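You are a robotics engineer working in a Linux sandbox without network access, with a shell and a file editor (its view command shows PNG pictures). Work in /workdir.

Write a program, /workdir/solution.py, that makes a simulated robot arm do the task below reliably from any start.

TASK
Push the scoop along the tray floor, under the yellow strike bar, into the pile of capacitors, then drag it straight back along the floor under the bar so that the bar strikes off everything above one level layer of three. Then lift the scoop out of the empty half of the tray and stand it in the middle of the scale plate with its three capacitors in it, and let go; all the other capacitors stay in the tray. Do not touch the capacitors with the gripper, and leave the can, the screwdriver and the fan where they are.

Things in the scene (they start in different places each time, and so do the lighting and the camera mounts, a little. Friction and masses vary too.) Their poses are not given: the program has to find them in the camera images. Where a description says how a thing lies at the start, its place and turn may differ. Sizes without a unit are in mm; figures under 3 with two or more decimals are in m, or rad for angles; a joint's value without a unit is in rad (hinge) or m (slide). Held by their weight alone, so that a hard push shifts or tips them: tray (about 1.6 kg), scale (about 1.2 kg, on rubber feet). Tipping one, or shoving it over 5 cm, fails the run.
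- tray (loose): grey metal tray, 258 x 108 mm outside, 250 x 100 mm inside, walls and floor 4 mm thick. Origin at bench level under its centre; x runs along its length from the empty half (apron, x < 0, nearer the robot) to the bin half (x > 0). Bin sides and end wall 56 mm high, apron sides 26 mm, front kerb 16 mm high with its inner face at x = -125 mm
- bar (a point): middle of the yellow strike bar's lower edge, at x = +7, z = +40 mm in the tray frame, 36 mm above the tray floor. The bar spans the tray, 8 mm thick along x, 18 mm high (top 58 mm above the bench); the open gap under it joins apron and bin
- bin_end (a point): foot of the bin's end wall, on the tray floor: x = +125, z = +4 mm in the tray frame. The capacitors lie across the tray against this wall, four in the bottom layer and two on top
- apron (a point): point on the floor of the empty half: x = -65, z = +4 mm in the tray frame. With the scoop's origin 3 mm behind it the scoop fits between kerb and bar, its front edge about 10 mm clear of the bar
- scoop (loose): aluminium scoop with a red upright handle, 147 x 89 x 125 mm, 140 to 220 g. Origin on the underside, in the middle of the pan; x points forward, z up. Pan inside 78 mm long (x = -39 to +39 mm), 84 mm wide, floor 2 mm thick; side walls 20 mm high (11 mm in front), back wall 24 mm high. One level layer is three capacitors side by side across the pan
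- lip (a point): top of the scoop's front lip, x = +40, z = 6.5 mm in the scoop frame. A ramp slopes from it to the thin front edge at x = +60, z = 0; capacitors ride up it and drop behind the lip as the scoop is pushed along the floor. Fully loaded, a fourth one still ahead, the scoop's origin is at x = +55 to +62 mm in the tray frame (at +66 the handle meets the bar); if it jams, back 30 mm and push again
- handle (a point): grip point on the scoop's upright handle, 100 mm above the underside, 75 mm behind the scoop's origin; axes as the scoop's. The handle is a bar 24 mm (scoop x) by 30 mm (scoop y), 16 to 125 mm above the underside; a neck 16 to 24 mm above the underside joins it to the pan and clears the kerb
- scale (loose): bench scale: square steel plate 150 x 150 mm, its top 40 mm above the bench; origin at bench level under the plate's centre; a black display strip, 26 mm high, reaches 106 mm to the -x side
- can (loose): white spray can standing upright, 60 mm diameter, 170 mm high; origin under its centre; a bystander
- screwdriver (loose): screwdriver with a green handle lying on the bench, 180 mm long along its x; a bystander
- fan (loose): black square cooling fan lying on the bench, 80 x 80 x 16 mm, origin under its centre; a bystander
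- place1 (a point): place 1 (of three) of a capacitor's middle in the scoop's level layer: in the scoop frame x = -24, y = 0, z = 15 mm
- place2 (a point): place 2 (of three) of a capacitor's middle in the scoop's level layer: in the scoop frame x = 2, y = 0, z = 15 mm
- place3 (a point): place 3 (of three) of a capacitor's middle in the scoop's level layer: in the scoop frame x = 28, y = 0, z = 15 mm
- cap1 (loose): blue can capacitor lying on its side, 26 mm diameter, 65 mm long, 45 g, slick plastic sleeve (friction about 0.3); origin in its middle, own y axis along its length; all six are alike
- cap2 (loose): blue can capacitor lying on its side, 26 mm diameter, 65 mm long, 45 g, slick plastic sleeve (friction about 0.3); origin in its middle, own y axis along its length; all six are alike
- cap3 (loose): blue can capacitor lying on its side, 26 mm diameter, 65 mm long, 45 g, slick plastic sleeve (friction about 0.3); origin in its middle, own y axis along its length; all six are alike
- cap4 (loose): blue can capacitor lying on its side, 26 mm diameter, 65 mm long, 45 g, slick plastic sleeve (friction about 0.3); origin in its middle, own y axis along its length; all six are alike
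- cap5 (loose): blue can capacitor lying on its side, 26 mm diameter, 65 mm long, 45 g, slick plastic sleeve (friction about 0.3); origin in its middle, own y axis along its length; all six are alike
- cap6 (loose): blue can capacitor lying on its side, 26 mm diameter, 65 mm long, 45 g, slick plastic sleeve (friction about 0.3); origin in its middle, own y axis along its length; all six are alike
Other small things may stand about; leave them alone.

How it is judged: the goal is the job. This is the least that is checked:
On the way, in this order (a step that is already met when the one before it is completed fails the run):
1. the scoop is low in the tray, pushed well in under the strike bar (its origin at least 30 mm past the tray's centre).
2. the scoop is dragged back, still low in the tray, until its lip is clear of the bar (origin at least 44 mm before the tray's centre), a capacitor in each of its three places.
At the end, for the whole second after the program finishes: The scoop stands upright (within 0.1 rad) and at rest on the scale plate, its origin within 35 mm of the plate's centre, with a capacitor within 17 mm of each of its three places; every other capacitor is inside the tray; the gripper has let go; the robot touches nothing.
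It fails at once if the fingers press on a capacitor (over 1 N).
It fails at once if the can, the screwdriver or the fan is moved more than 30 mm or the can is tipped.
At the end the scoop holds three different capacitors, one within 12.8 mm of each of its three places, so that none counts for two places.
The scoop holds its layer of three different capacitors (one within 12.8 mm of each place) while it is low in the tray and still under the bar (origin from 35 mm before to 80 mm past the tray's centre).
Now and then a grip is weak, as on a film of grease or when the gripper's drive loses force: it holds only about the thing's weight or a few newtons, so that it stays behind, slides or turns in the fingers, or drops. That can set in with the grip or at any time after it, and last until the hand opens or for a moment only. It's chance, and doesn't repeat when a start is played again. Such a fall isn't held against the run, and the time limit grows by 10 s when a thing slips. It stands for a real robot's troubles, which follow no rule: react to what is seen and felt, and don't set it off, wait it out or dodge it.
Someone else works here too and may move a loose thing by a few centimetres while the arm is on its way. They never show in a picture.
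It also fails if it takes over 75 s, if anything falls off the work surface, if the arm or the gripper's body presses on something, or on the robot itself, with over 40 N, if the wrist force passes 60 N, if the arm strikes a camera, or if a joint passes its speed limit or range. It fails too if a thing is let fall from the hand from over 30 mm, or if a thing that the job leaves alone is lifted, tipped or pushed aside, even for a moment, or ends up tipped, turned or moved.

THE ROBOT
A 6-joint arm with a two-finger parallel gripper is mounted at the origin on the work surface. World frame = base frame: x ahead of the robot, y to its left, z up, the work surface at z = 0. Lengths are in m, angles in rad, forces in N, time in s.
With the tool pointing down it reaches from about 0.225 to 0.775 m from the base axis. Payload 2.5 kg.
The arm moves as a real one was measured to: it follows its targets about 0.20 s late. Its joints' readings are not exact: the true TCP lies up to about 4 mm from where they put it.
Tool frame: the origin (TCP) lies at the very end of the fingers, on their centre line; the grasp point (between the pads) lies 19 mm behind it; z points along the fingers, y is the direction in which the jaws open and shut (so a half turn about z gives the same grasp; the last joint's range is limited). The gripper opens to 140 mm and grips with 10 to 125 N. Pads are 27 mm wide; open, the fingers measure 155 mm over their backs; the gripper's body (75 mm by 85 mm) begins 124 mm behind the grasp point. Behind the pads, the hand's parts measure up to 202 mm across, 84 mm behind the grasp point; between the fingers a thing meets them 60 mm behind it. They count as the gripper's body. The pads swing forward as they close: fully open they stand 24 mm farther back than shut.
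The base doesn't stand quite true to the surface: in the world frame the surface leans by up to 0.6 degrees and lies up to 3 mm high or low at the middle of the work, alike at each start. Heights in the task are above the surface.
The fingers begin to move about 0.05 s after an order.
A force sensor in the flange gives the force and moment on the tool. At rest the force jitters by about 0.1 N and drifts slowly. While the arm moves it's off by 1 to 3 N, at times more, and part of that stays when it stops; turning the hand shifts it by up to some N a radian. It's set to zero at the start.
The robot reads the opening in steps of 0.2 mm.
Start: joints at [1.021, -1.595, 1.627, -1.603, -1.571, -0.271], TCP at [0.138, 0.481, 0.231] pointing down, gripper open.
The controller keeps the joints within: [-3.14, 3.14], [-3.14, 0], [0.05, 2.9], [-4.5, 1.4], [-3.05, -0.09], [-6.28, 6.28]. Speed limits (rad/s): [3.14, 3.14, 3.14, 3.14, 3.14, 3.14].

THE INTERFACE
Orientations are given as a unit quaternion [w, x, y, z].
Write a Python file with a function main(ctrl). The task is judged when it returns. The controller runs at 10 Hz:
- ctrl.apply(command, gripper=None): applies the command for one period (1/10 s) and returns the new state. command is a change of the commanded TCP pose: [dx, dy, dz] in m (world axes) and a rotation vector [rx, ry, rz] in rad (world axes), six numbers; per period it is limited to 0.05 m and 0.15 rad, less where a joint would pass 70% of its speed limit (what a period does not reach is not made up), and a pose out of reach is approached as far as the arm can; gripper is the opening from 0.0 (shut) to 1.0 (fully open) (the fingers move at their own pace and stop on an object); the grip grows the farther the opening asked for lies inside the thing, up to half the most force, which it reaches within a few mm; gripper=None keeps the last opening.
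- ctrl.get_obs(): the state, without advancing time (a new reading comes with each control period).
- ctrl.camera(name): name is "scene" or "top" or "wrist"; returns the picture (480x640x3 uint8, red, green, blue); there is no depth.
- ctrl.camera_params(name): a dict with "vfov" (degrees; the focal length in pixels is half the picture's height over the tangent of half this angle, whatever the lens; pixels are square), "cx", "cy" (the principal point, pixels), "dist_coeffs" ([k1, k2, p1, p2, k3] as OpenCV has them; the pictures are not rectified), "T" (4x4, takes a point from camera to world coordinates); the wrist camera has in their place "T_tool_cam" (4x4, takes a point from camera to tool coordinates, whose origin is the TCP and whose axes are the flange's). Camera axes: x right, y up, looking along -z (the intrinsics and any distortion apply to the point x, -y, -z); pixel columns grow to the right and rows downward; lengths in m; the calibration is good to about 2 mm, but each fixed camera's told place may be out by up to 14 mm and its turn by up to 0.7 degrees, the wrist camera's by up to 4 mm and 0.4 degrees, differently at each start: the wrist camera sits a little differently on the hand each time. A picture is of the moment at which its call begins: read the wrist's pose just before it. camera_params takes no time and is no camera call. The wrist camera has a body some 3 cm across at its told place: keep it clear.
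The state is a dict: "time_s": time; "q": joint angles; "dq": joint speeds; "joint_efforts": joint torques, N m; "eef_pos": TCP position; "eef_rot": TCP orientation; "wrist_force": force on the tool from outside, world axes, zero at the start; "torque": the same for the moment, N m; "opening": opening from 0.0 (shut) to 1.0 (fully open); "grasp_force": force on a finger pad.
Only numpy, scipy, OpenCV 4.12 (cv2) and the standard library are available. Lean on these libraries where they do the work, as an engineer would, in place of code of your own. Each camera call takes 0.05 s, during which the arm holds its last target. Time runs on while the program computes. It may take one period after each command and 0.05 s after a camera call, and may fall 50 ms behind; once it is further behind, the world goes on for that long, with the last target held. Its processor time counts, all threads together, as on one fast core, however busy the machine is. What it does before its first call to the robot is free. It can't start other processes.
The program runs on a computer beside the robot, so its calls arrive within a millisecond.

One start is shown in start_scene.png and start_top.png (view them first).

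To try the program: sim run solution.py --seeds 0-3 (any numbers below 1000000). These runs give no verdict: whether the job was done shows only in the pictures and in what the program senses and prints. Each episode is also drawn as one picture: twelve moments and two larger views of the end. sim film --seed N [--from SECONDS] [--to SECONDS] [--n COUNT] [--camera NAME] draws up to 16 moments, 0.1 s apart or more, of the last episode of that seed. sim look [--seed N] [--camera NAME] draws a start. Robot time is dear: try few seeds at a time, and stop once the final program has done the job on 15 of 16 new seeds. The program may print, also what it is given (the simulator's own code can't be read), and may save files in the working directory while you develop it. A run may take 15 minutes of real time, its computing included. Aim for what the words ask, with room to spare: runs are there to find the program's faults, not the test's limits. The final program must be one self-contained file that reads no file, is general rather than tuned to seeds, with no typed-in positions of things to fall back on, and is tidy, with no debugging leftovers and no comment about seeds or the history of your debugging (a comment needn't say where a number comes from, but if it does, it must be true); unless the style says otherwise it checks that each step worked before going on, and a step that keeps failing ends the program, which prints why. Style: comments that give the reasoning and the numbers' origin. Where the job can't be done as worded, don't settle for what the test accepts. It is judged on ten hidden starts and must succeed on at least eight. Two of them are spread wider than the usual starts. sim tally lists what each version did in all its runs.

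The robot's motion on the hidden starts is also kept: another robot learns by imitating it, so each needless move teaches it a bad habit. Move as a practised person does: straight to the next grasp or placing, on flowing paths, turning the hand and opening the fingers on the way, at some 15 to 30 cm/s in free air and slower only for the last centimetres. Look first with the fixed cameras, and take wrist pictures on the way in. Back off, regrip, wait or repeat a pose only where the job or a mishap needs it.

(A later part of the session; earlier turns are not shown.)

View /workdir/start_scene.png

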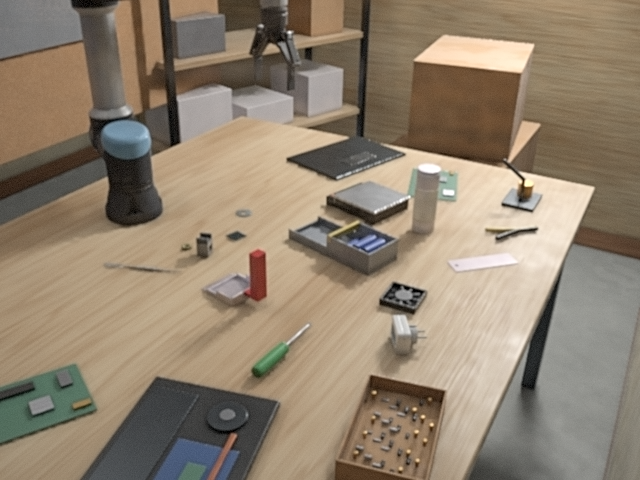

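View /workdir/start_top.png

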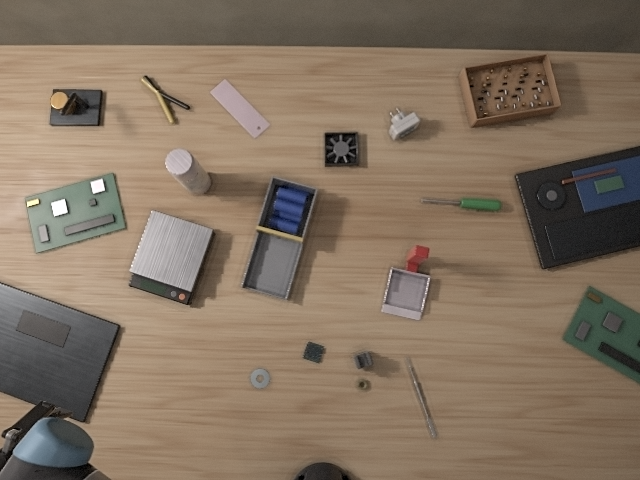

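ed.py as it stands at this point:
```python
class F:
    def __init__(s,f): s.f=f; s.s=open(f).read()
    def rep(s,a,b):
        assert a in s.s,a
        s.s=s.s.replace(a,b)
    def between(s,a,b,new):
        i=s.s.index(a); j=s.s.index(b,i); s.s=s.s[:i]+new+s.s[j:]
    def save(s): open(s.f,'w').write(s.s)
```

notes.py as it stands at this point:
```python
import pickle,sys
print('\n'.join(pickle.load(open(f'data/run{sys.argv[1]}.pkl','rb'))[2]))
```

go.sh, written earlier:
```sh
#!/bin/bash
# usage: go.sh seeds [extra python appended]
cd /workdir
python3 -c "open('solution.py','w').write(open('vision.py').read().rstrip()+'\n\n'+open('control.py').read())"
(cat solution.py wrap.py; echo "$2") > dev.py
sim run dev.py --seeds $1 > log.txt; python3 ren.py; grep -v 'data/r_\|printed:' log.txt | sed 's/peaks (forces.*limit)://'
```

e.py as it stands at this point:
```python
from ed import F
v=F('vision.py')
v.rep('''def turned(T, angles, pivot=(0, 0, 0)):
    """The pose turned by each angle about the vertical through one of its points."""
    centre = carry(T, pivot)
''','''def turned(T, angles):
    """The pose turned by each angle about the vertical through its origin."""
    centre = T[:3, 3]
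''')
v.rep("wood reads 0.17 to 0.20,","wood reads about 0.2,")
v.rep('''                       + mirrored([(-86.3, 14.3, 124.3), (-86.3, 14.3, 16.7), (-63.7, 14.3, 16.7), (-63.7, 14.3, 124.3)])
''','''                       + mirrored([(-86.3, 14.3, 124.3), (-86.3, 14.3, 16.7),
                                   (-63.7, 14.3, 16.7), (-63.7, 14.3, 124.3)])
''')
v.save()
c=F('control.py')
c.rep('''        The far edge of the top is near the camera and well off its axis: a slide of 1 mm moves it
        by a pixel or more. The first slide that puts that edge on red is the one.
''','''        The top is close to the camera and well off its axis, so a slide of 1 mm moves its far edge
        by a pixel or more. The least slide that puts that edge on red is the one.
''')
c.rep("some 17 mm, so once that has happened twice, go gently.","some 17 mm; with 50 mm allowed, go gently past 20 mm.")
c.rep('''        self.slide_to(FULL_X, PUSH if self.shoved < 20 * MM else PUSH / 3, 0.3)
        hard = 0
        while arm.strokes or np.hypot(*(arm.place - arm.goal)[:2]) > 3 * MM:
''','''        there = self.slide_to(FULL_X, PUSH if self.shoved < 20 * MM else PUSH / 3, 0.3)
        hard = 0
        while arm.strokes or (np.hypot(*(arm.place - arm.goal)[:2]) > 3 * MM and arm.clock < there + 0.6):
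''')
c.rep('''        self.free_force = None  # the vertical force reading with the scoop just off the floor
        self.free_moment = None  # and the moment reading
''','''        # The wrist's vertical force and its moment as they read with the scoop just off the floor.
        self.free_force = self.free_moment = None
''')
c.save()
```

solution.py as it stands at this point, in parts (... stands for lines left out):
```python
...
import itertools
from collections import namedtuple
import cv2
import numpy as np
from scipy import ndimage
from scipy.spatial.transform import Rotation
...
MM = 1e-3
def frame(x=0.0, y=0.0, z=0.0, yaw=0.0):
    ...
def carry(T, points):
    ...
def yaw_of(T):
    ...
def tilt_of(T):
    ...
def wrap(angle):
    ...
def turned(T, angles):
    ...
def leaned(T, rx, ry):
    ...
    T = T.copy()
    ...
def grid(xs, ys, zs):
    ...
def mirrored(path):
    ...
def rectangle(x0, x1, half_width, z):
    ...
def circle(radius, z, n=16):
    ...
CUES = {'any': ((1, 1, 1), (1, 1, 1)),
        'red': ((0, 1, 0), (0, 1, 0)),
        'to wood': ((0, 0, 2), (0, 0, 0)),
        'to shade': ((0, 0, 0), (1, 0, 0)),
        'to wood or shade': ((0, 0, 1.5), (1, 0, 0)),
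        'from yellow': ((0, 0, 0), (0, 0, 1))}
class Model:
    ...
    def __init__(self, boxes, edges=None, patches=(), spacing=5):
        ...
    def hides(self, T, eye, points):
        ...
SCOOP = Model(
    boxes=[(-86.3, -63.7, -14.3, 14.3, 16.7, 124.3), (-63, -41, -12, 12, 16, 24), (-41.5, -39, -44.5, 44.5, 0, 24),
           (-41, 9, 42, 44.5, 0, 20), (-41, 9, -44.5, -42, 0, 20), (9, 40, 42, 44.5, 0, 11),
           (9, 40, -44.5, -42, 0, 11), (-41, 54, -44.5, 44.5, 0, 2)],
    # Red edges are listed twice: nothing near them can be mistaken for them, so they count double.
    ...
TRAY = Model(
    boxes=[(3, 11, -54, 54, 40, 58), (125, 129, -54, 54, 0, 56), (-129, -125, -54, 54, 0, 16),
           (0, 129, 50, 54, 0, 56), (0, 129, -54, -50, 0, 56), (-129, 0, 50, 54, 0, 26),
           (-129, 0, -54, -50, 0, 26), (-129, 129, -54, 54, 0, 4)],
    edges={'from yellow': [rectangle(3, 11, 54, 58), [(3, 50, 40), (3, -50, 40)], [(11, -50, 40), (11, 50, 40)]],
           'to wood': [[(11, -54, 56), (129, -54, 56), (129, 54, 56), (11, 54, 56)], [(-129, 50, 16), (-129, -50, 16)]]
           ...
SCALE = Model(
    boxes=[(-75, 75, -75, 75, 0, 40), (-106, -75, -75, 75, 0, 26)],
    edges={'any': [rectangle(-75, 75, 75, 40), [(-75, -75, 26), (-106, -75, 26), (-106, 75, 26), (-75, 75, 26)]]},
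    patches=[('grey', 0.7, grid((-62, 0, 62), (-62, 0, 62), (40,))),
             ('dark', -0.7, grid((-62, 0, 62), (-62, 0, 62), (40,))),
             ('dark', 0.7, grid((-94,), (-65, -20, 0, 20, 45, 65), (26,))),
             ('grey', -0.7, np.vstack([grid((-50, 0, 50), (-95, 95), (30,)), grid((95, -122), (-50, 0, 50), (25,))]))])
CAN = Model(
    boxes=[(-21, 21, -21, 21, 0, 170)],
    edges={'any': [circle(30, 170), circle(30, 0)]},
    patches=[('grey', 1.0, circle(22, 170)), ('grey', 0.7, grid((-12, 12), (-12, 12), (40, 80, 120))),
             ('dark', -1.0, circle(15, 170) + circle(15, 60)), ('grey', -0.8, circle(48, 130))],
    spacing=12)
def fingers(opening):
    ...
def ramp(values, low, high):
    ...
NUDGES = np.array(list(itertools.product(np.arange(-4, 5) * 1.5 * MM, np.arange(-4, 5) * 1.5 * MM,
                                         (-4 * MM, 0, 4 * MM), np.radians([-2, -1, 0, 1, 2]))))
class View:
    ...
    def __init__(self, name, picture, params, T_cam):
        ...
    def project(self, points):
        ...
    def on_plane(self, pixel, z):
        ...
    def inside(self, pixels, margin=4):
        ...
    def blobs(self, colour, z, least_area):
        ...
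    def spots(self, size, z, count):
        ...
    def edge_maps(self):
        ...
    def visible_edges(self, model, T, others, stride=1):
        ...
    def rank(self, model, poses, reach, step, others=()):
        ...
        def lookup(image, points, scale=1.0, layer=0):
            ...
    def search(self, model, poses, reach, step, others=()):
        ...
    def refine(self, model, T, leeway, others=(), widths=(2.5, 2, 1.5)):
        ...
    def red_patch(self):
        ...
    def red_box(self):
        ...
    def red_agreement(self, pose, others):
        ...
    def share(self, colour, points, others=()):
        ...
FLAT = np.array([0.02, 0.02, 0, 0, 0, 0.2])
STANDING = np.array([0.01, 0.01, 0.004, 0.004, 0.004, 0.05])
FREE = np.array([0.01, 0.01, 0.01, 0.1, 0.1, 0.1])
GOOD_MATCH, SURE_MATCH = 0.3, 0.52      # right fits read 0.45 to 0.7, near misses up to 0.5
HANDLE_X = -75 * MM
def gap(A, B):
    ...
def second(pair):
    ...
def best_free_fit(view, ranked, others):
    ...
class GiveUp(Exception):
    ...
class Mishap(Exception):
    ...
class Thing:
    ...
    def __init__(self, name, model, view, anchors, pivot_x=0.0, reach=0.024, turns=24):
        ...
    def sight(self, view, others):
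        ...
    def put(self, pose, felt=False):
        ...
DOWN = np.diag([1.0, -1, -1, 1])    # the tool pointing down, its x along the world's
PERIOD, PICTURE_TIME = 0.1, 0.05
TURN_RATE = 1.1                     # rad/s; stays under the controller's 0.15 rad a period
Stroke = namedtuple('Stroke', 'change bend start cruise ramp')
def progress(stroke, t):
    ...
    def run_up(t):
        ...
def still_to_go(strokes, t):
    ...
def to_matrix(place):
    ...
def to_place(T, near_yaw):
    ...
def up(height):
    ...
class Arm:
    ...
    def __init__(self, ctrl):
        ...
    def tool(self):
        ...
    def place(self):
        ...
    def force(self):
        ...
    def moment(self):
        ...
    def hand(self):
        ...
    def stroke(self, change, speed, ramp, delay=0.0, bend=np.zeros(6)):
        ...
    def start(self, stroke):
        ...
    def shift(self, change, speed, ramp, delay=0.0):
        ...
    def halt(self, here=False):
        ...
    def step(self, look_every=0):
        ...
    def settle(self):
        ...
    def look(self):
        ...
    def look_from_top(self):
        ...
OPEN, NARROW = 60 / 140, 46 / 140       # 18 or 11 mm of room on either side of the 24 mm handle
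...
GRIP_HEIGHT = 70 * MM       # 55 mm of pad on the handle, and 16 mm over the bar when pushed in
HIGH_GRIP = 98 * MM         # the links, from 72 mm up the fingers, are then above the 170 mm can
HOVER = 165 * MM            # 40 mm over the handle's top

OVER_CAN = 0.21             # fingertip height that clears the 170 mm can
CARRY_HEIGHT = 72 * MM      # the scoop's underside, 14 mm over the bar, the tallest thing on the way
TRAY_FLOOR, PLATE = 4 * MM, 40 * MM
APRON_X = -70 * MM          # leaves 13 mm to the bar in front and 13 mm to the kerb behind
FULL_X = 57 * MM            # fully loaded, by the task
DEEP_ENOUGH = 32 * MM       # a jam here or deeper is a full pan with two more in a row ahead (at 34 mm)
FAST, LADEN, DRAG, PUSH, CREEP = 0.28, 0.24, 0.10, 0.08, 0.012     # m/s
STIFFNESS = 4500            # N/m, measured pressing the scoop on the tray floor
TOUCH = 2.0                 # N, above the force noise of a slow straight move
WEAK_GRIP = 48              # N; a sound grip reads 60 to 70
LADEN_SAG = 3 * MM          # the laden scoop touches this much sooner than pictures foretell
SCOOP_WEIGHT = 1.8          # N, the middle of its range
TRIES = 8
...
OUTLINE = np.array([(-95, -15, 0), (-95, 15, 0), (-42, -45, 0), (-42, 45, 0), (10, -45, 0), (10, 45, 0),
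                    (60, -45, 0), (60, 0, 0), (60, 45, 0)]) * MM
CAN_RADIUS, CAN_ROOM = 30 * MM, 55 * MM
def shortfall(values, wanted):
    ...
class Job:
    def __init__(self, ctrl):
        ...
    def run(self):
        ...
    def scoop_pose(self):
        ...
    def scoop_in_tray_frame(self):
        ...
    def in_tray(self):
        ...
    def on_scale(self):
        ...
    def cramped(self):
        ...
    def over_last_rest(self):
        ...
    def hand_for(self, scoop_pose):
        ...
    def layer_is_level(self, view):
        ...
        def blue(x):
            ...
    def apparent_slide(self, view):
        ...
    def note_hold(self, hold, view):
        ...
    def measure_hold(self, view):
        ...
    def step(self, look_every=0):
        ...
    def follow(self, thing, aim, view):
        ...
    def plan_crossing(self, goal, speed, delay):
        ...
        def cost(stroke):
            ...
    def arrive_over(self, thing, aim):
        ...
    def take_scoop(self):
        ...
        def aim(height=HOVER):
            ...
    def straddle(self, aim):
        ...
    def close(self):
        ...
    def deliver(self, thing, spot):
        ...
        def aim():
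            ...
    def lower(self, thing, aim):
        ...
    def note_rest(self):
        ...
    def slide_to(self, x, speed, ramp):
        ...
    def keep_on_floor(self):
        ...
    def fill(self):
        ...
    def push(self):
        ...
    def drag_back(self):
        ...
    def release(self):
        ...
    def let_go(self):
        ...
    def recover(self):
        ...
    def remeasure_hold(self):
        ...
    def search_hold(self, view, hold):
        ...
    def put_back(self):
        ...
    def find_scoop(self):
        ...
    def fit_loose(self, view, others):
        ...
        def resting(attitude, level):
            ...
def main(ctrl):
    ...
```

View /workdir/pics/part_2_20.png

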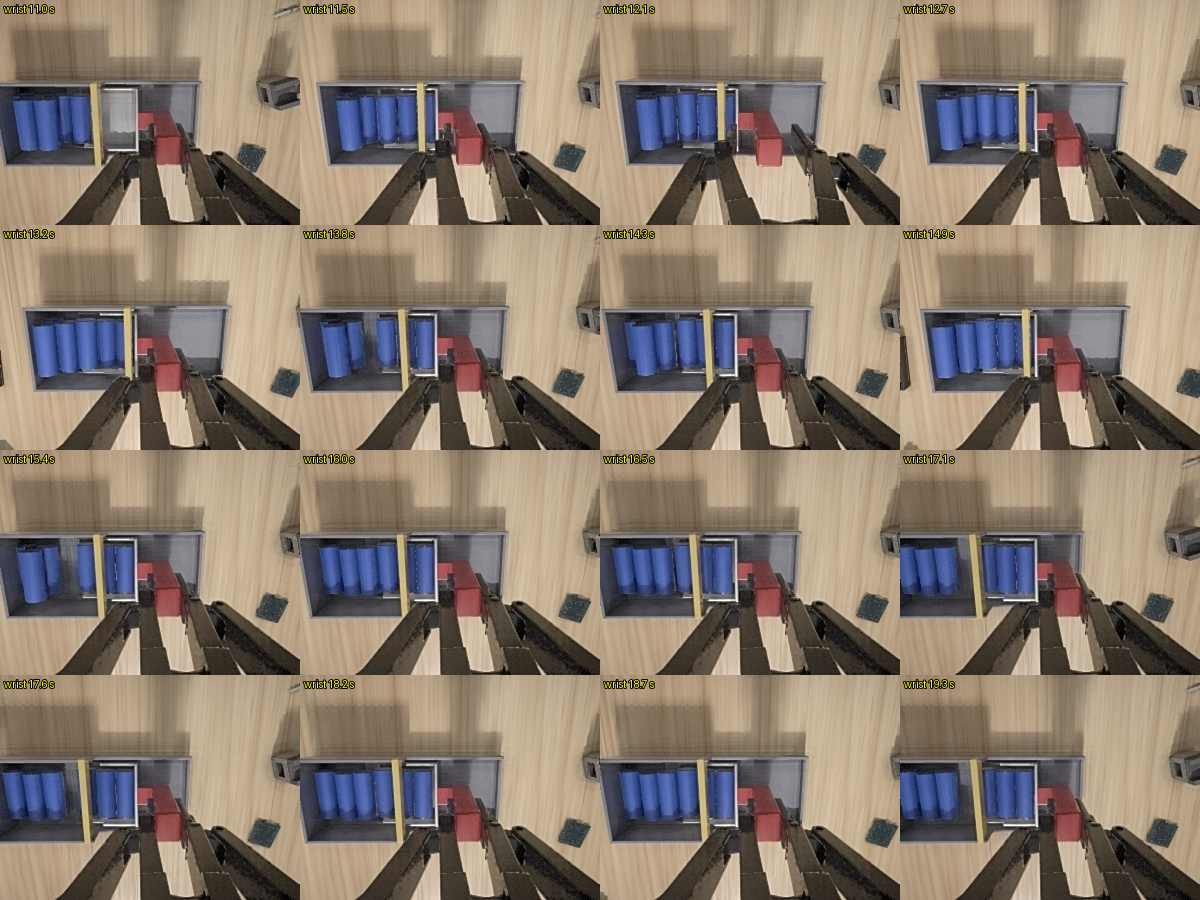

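```bash
cd /workdir && cat > e.py <<'EOF'
from ed import F
c=F('control.py')
c.rep('''DEEP_ENOUGH = 32 * MM       # a jam here or deeper is a full pan with two more in a row ahead (at 34 mm)
''','''# Five capacitors in a row stop the scoop at 125 - 5 * 26 + 39 = 34 mm, with three already in the pan.
# Pushing again cannot better that: it only shoves the tray and shakes the sixth into the row.
DEEP_ENOUGH = 32 * MM
''')
c.save()
EOF
python3 e.py; python3 -c "open('solution.py','w').write(open('vision.py').read().rstrip()+'\n\n'+open('control.py').read())"; md5sum solution.py; sim run solution.py --seeds 100-103
```

```text
bf735a8790ea417fa6f98feff3d0ab57  solution.py
seed 100: ran (18.56 s, 0.11 s of it while the program computed)
  peaks (forces smoothed over 0.04 s; joint_speed as a share of its limit): {'wrist_N': 6.51, 'joint_speed': 0.5}
  printed:
    done: three capacitors in the scoop, 2 mm from the middle of the plate (pushed in to 53 mm)
seed 101: ran (16.09 s, 0.09 s of it while the program computed)
  peaks (forces smoothed over 0.04 s; joint_speed as a share of its limit): {'wrist_N': 6.81, 'joint_speed': 0.21}
  printed:
    done: three capacitors in the scoop, 1 mm from the middle of the plate (pushed in to 55 mm)
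seed 102: ran (16.87 s, 0.12 s of it while the program computed)
  peaks (forces smoothed over 0.04 s; joint_speed as a share of its limit): {'wrist_N': 13.37, 'joint_speed': 0.36}; upsets: ['scoop was moved 26 mm at 1.5 s']
  printed:
    done: three capacitors in the scoop, 1 mm from the middle of the plate (pushed in to 56 mm)
seed 103: ran (17.56 s, 0.11 s of it while the program computed)
  peaks (forces smoothed over 0.04 s; joint_speed as a share of its limit): {'wrist_N': 9.37, 'joint_speed': 0.32}; upsets: ['scoop was moved 18 mm at 2.0 s']
  printed:
    done: three capacitors in the scoop, 2 mm from the middle of the plate (pushed in to 53 mm)
seed 100 drawn, picture: /workdir/pics/film_57_100.png
seed 101 drawn, picture: /workdir/pics/film_57_101.png
seed 102 drawn, picture: /workdir/pics/film_57_102.png
seed 103 drawn, picture: /workdir/pics/film_57_103.png
4 run
```

View /workdir/pics/film_57_100.png

View /workdir/pics/film_57_102.png

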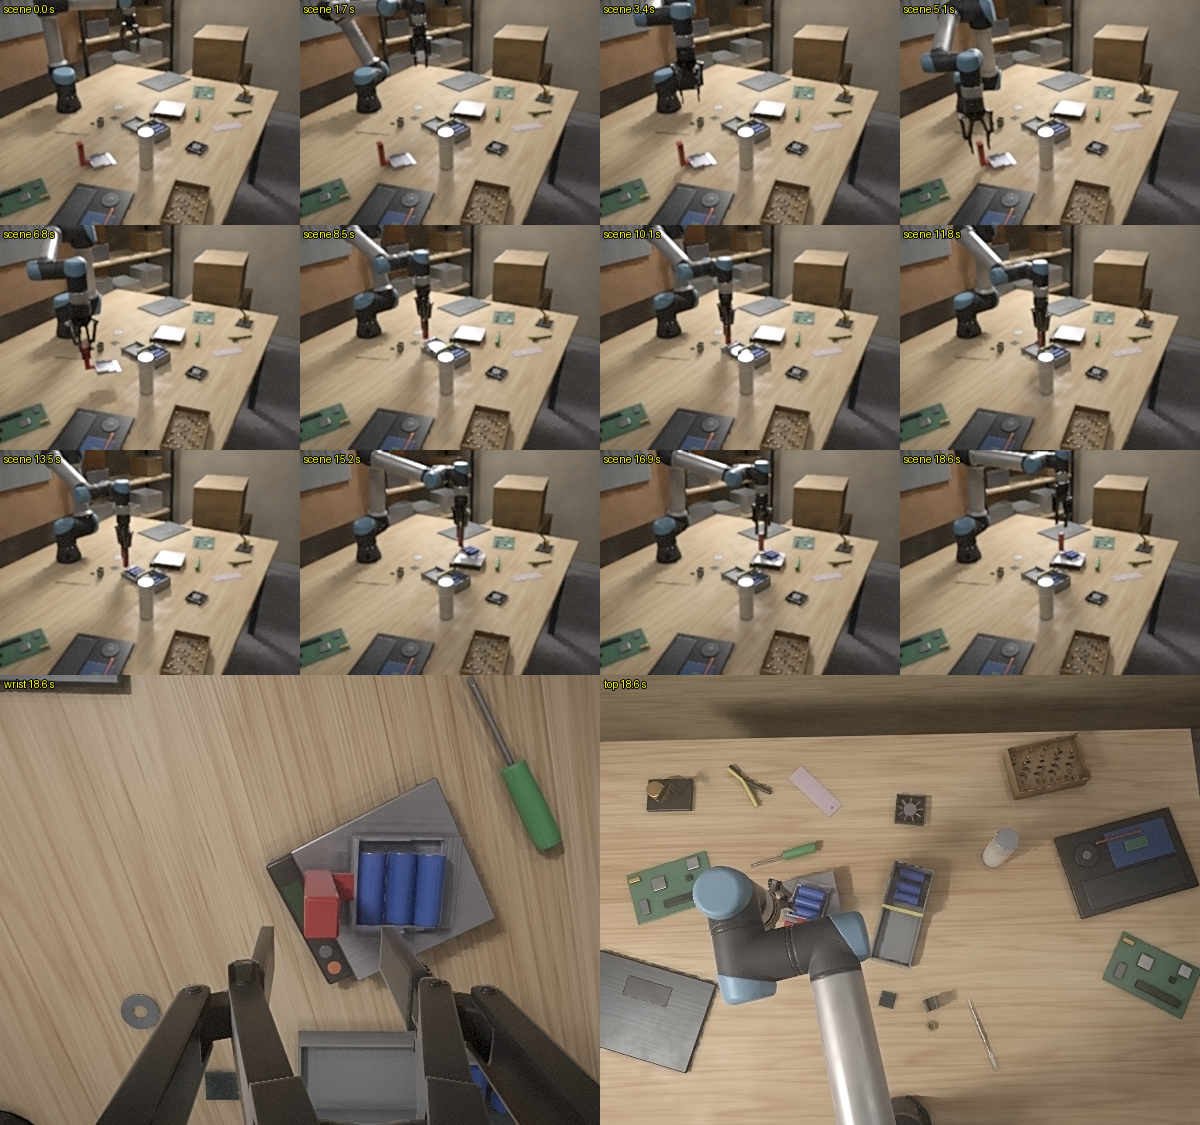

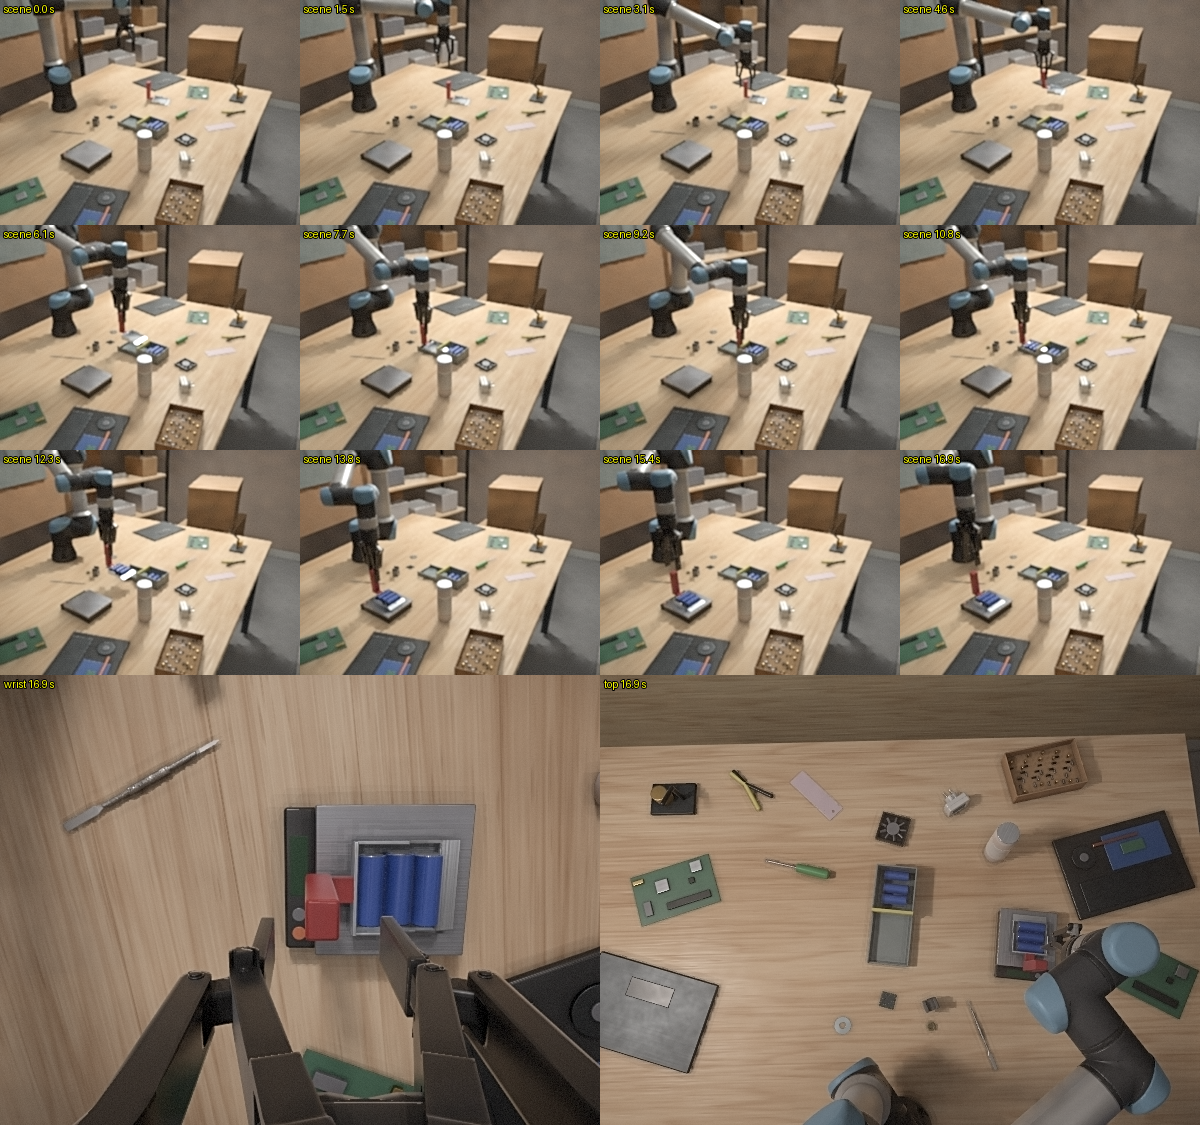

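```bash
cd /workdir && sim run solution.py --seeds 104-107 | sed 's/peaks (forces.*limit)://' | grep -v printed:
```

```text
seed 104: ran (18.77 s, 0.12 s of it while the program computed)
   {'wrist_N': 11.35, 'joint_speed': 0.51}
    done: three capacitors in the scoop, 1 mm from the middle of the plate (pushed in to 53 mm)
seed 105: ran (21.05 s, 0.1 s of it while the program computed)
   {'wrist_N': 6.23, 'joint_speed': 0.48}; upsets: ['scoop was moved 29 mm at 1.8 s']
    3.9 s: the grip has lost its force
    8.6 s: the wrist camera does not find the tray
    10.4 s: the wrist camera does not find the tray
    12.2 s: the wrist camera does not find the tray
    14.1 s: the wrist camera does not find the tray
    15.8 s: the wrist camera does not find the tray
    17.7 s: the wrist camera does not find the tray
    19.5 s: the wrist camera does not find the tray
    stopped: still not done after 8 tries
seed 106: ran (17.27 s, 0.12 s of it while the program computed)
   {'wrist_N': 20.96, 'joint_speed': 0.39}
    done: three capacitors in the scoop, 2 mm from the middle of the plate (pushed in to 55 mm)
seed 107: ran (19.15 s, 0.1 s of it while the program computed)
   {'wrist_N': 7.86, 'joint_speed': 0.43}
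    done: three capacitors in the scoop, 1 mm from the middle of the plate (pushed in to 55 mm)
seed 104 drawn, picture: /workdir/pics/film_61_104.png
seed 105 drawn, picture: /workdir/pics/film_61_105.png
seed 106 drawn, picture: /workdir/pics/film_61_106.png
seed 107 drawn, picture: /workdir/pics/film_61_107.png
4 run
```

View /workdir/pics/film_61_105.png

```bash
cd /workdir && sim film --seed 105 --from 3.2 --to 8.5 --n 16 --camera wrist
```

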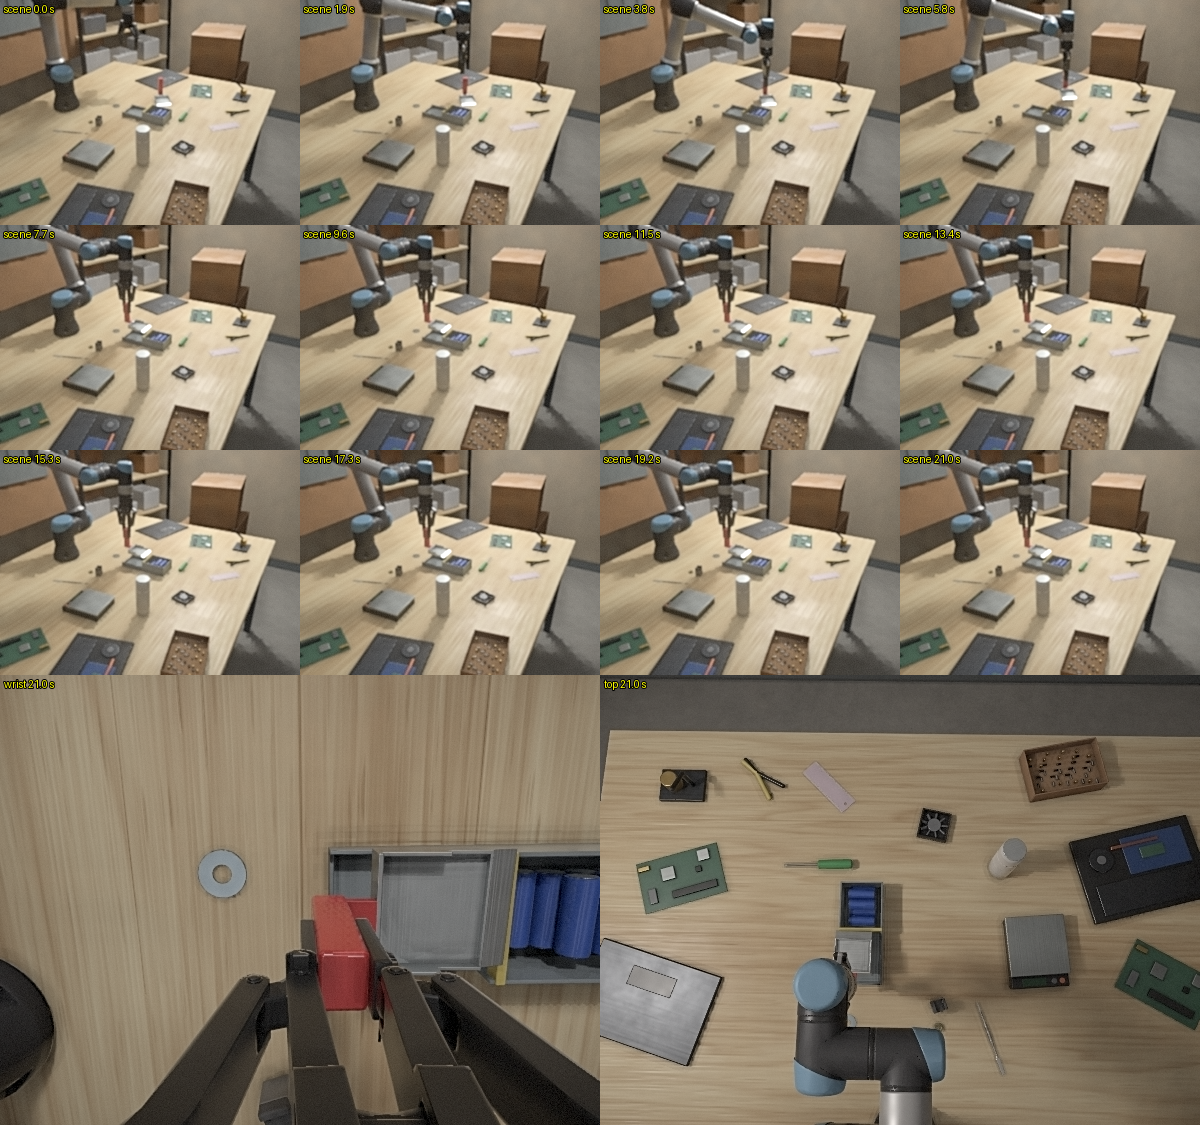

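```text
picture: /workdir/pics/part_3_105.png
```

```bash
cd /workdir && ./go.sh 105; python3 notes.py 105 | sed -n '/> deliver/,$p' | head -120
```

```text
seed 105: ran (22.82 s, 1.87 s of it while the program computed)
   {'wrist_N': 6.15, 'joint_speed': 0.49}; upsets: ['scoop was moved 29 mm at 1.8 s']
    4.0 s: the grip has lost its force
    rehold True [ 0.7 77.8 70.9] y89.6 t0.2 z -0
    8.8 s: the wrist camera does not find the tray
    11.0 s: the wrist camera does not find the tray
    13.0 s: the wrist camera does not find the tray
    15.2 s: the wrist camera does not find the tray
    17.2 s: the wrist camera does not find the tray
    19.1 s: the wrist camera does not find the tray
    21.1 s: the wrist camera does not find the tray
    stopped: still not done after 8 tries
    end 21.4
seed 105 drawn, picture: /workdir/pics/film_62_105.png
1 run
3.88 > deliver
4.03 > recover
4.23 > remeasure_hold
4.28     refine m0.59 [492.5 352.8  -0.4] y-52.0 t0.2
4.28   hold d [ 0.3 -0.2  0. ] m0.59
4.28 > put_back
4.53     refine m0.62 [492.6 353.   -0.7] y-52.0 t0.1
4.53   sight scoop True [492.6 353.   -0.7] y-52.0 t0.0
4.53 > take_scoop
4.93 > close
5.28     refine m0.54 [494.7 351.2  -0.3] y-51.9 t0.0
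5.28 held [ 0.4 77.7 69.8] y89.9 t0.0
5.28 > deliver
5.93 cross [-103.9 -278.5   -0.   904.1    0.4    0.7] [ 0. -0.  0.  0.  0.  0.] 1.061715800279987
6.18   sight tray False [490.2 133.6   0. ] y-0.0 t0.0
6.43   sight tray False [490.2 133.6   0. ] y-0.0 t0.0
6.68     refine m0.19 [556.8  75.1  -0.2] y-22.1 t0.0
6.68   sight tray False [490.2 133.6   0. ] y-0.0 t0.0
6.93     refine m0.56 [482.4 116.6  -0.6] y0.7 t0.0
6.93   sight tray False [490.2 133.6   0. ] y-0.0 t0.0
7.18     refine m0.34 [490.9 128.   -0.9] y-16.7 t0.0
7.18   sight tray False [490.2 133.6   0. ] y-0.0 t0.0
7.43     refine m0.54 [430.8 156.6  75.2] y-5.8 t0.2
7.43   hold d [ 1.5 -0.9 -3. ] m0.54
7.43     refine m0.50 [486.  118.6  -0.4] y0.7 t0.0
7.43   sight tray False [490.2 133.6   0. ] y-0.0 t0.0
7.73     refine m0.53 [420.5 136.7  73.8] y-0.5 t0.5
7.73   hold d [ 0.7 -0.9 -2. ] m0.53
7.73     refine m0.52 [480.7 119.4   0.5] y0.8 t0.0
7.73       share yellow 0.12
7.73   sight tray False [490.2 133.6   0. ] y-0.0 t0.0
7.98     refine m0.54 [419.  134.6  74.6] y-0.0 t0.7
7.98   hold d [ 0.7 -1.1 -3. ] m0.54
7.98     refine m0.46 [480.  120.7   0.6] y-1.1 t0.0
8.03       share yellow 0.10
8.03   sight tray False [490.2 133.6   0. ] y-0.0 t0.0
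8.28     refine m0.40 [422.5 134.6  74.6] y0.2 t0.3
8.28   hold d [ 0.9  2.5 -3. ] m0.40
8.33     refine m0.50 [480.9 119.4   0.2] y0.7 t0.0
8.33       share yellow 0.11
8.33   sight tray False [490.2 133.6   0. ] y-0.0 t0.0
8.58     refine m0.55 [418.9 134.4  74.6] y0.0 t0.7
8.58   hold d [ 0.7 -1.1 -3. ] m0.55
8.58     refine m0.45 [483.8 120.4   0.5] y-0.8 t0.0
8.63       share yellow 0.30
8.63   sight tray False [490.2 133.6   0. ] y-0.0 t0.0
8.88     refine m0.54 [418.9 134.5  74.6] y0.0 t0.6
8.88   hold d [ 0.8 -1.1 -3. ] m0.54
8.93     refine m0.50 [481.  119.4   0.2] y0.7 t0.0
8.93       share yellow 0.11
8.93   sight tray False [490.2 133.6   0. ] y-0.0 t0.0
8.93 > recover
9.13 > deliver
9.23 cross [ 0.  0. -0.  0.  0.  0.] [ 0. -0. -0. -0. -0. -0.] 0.01
9.38     refine m0.55 [419.  134.5  74.5] y0.0 t0.7
9.38   hold d [ 0.8 -1.1 -3. ] m0.55
9.43     refine m0.47 [480.7 119.5   0.5] y0.6 t0.0
9.43       share yellow 0.11
9.43   sight tray False [490.2 133.6   0. ] y-0.0 t0.0
9.68     refine m0.53 [418.9 134.6  74.8] y0.1 t0.6
9.68   hold d [ 0.9 -1.1 -3. ] m0.53
9.68     refine m0.50 [481.  119.4   0.1] y0.7 t0.0
9.73       share yellow 0.11
9.73   sight tray False [490.2 133.6   0. ] y-0.0 t0.0
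9.98     refine m0.54 [418.9 134.5  74.9] y0.1 t0.7
9.98   hold d [ 0.8 -1.1 -3. ] m0.54
10.03     refine m0.49 [480.9 119.4   0.3] y0.7 t0.0
10.03       share yellow 0.12
10.03   sight tray False [490.2 133.6   0. ] y-0.0 t0.0
10.28     refine m0.54 [418.9 134.3  74.9] y-0.0 t0.7
10.28   hold d [ 0.6 -1.1 -3. ] m0.54
10.33     refine m0.48 [480.8 119.5   0.3] y0.6 t0.0
10.33       share yellow 0.11
10.33   sight tray False [490.2 133.6   0. ] y-0.0 t0.0
10.58     refine m0.54 [418.9 134.4  74.9] y-0.0 t0.6
10.58   hold d [ 0.7 -1.1 -3. ] m0.54
10.63     refine m0.49 [480.9 119.4   0.2] y0.7 t0.0
10.63       share yellow 0.11
10.63   sight tray False [490.2 133.6   0. ] y-0.0 t0.0
10.88     refine m0.54 [418.9 134.4  75. ] y0.0 t0.7
10.88   hold d [ 0.7 -1.1 -3. ] m0.54
10.93     refine m0.48 [480.8 119.5   0.4] y0.6 t0.0
10.93       share yellow 0.12
10.93   sight tray False [490.2 133.6   0. ] y-0.0 t0.0
11.03 > recover
11.23 > deliver
11.38     refine m0.54 [418.9 134.4  74.8] y0.0 t0.7
11.38   hold d [ 0.8 -1.1 -3. ] m0.54
11.38 cross [ 0.  0. -0.  0.  0.  0.] [ 0. -0. -0. -0. -0. -0.] 0.01
11.63     refine m0.53 [418.9 134.3  74.9] y-0.0 t0.6
11.63   hold d [ 0.6 -1.1 -3. ] m0.53
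11.63     refine m0.48 [480.9 119.4   0.4] y0.7 t0.0
11.63       share yellow 0.12
11.63   sight tray False [490.2 133.6   0. ] y-0.0 t0.0
11.93     refine m0.55 [418.9 134.4  75. ] y0.0 t0.7
11.93   hold d [ 0.7 -1.1 -3. ] m0.55
11.93     refine m0.49 [481.  119.3   0.3] y0.8 t0.0
11.98       share yellow 0.12
11.98   sight tray False [490.2 133.6   0. ] y-0.0 t0.0
12.23     refine m0.53 [418.9 134.5  74.9] y0.0 t0.6
12.23   hold d [ 0.8 -1.1 -3. ] m0.53
12.23     refine m0.47 [480.6 119.5   0.8] y0.7 t0.0
12.23       share yellow 0.12
12.23   sight tray False [490.2 133.6   0. ] y-0.0 t0.0
12.53     refine m0.53 [418.9 134.5  74.9] y0.0 t0.6
12.53   hold d [ 0.8 -1.1 -3. ] m0.53
12.53     refine m0.49 [480.9 119.3   0.2] y0.7 t0.0
12.53       share yellow 0.11
12.53   sight tray False [490.2 133.6   0. ] y-0.0 t0.0
12.78     refine m0.54 [419.  134.5  75. ] y0.0 t0.6
12.78   hold d [ 0.8 -1.1 -3. ] m0.54
12.83     refine m0.49 [480.9 119.4   0.4] y0.6 t0.0
12.83       share yellow 0.10
12.83   sight tray False [490.2 133.6   0. ] y-0.0 t0.0
13.08     refine m0.53 [418.9 134.5  75. ] y0.1 t0.6
13.08   hold d [ 0.8 -1.1 -3. ] m0.53
13.13     refine m0.49 [481.  119.2   0.2] y0.8 t0.0
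13.13       share yellow 0.12
13.13   sight tray False [490.2 133.6   0. ] y-0.0 t0.0
13.13 > recover
```

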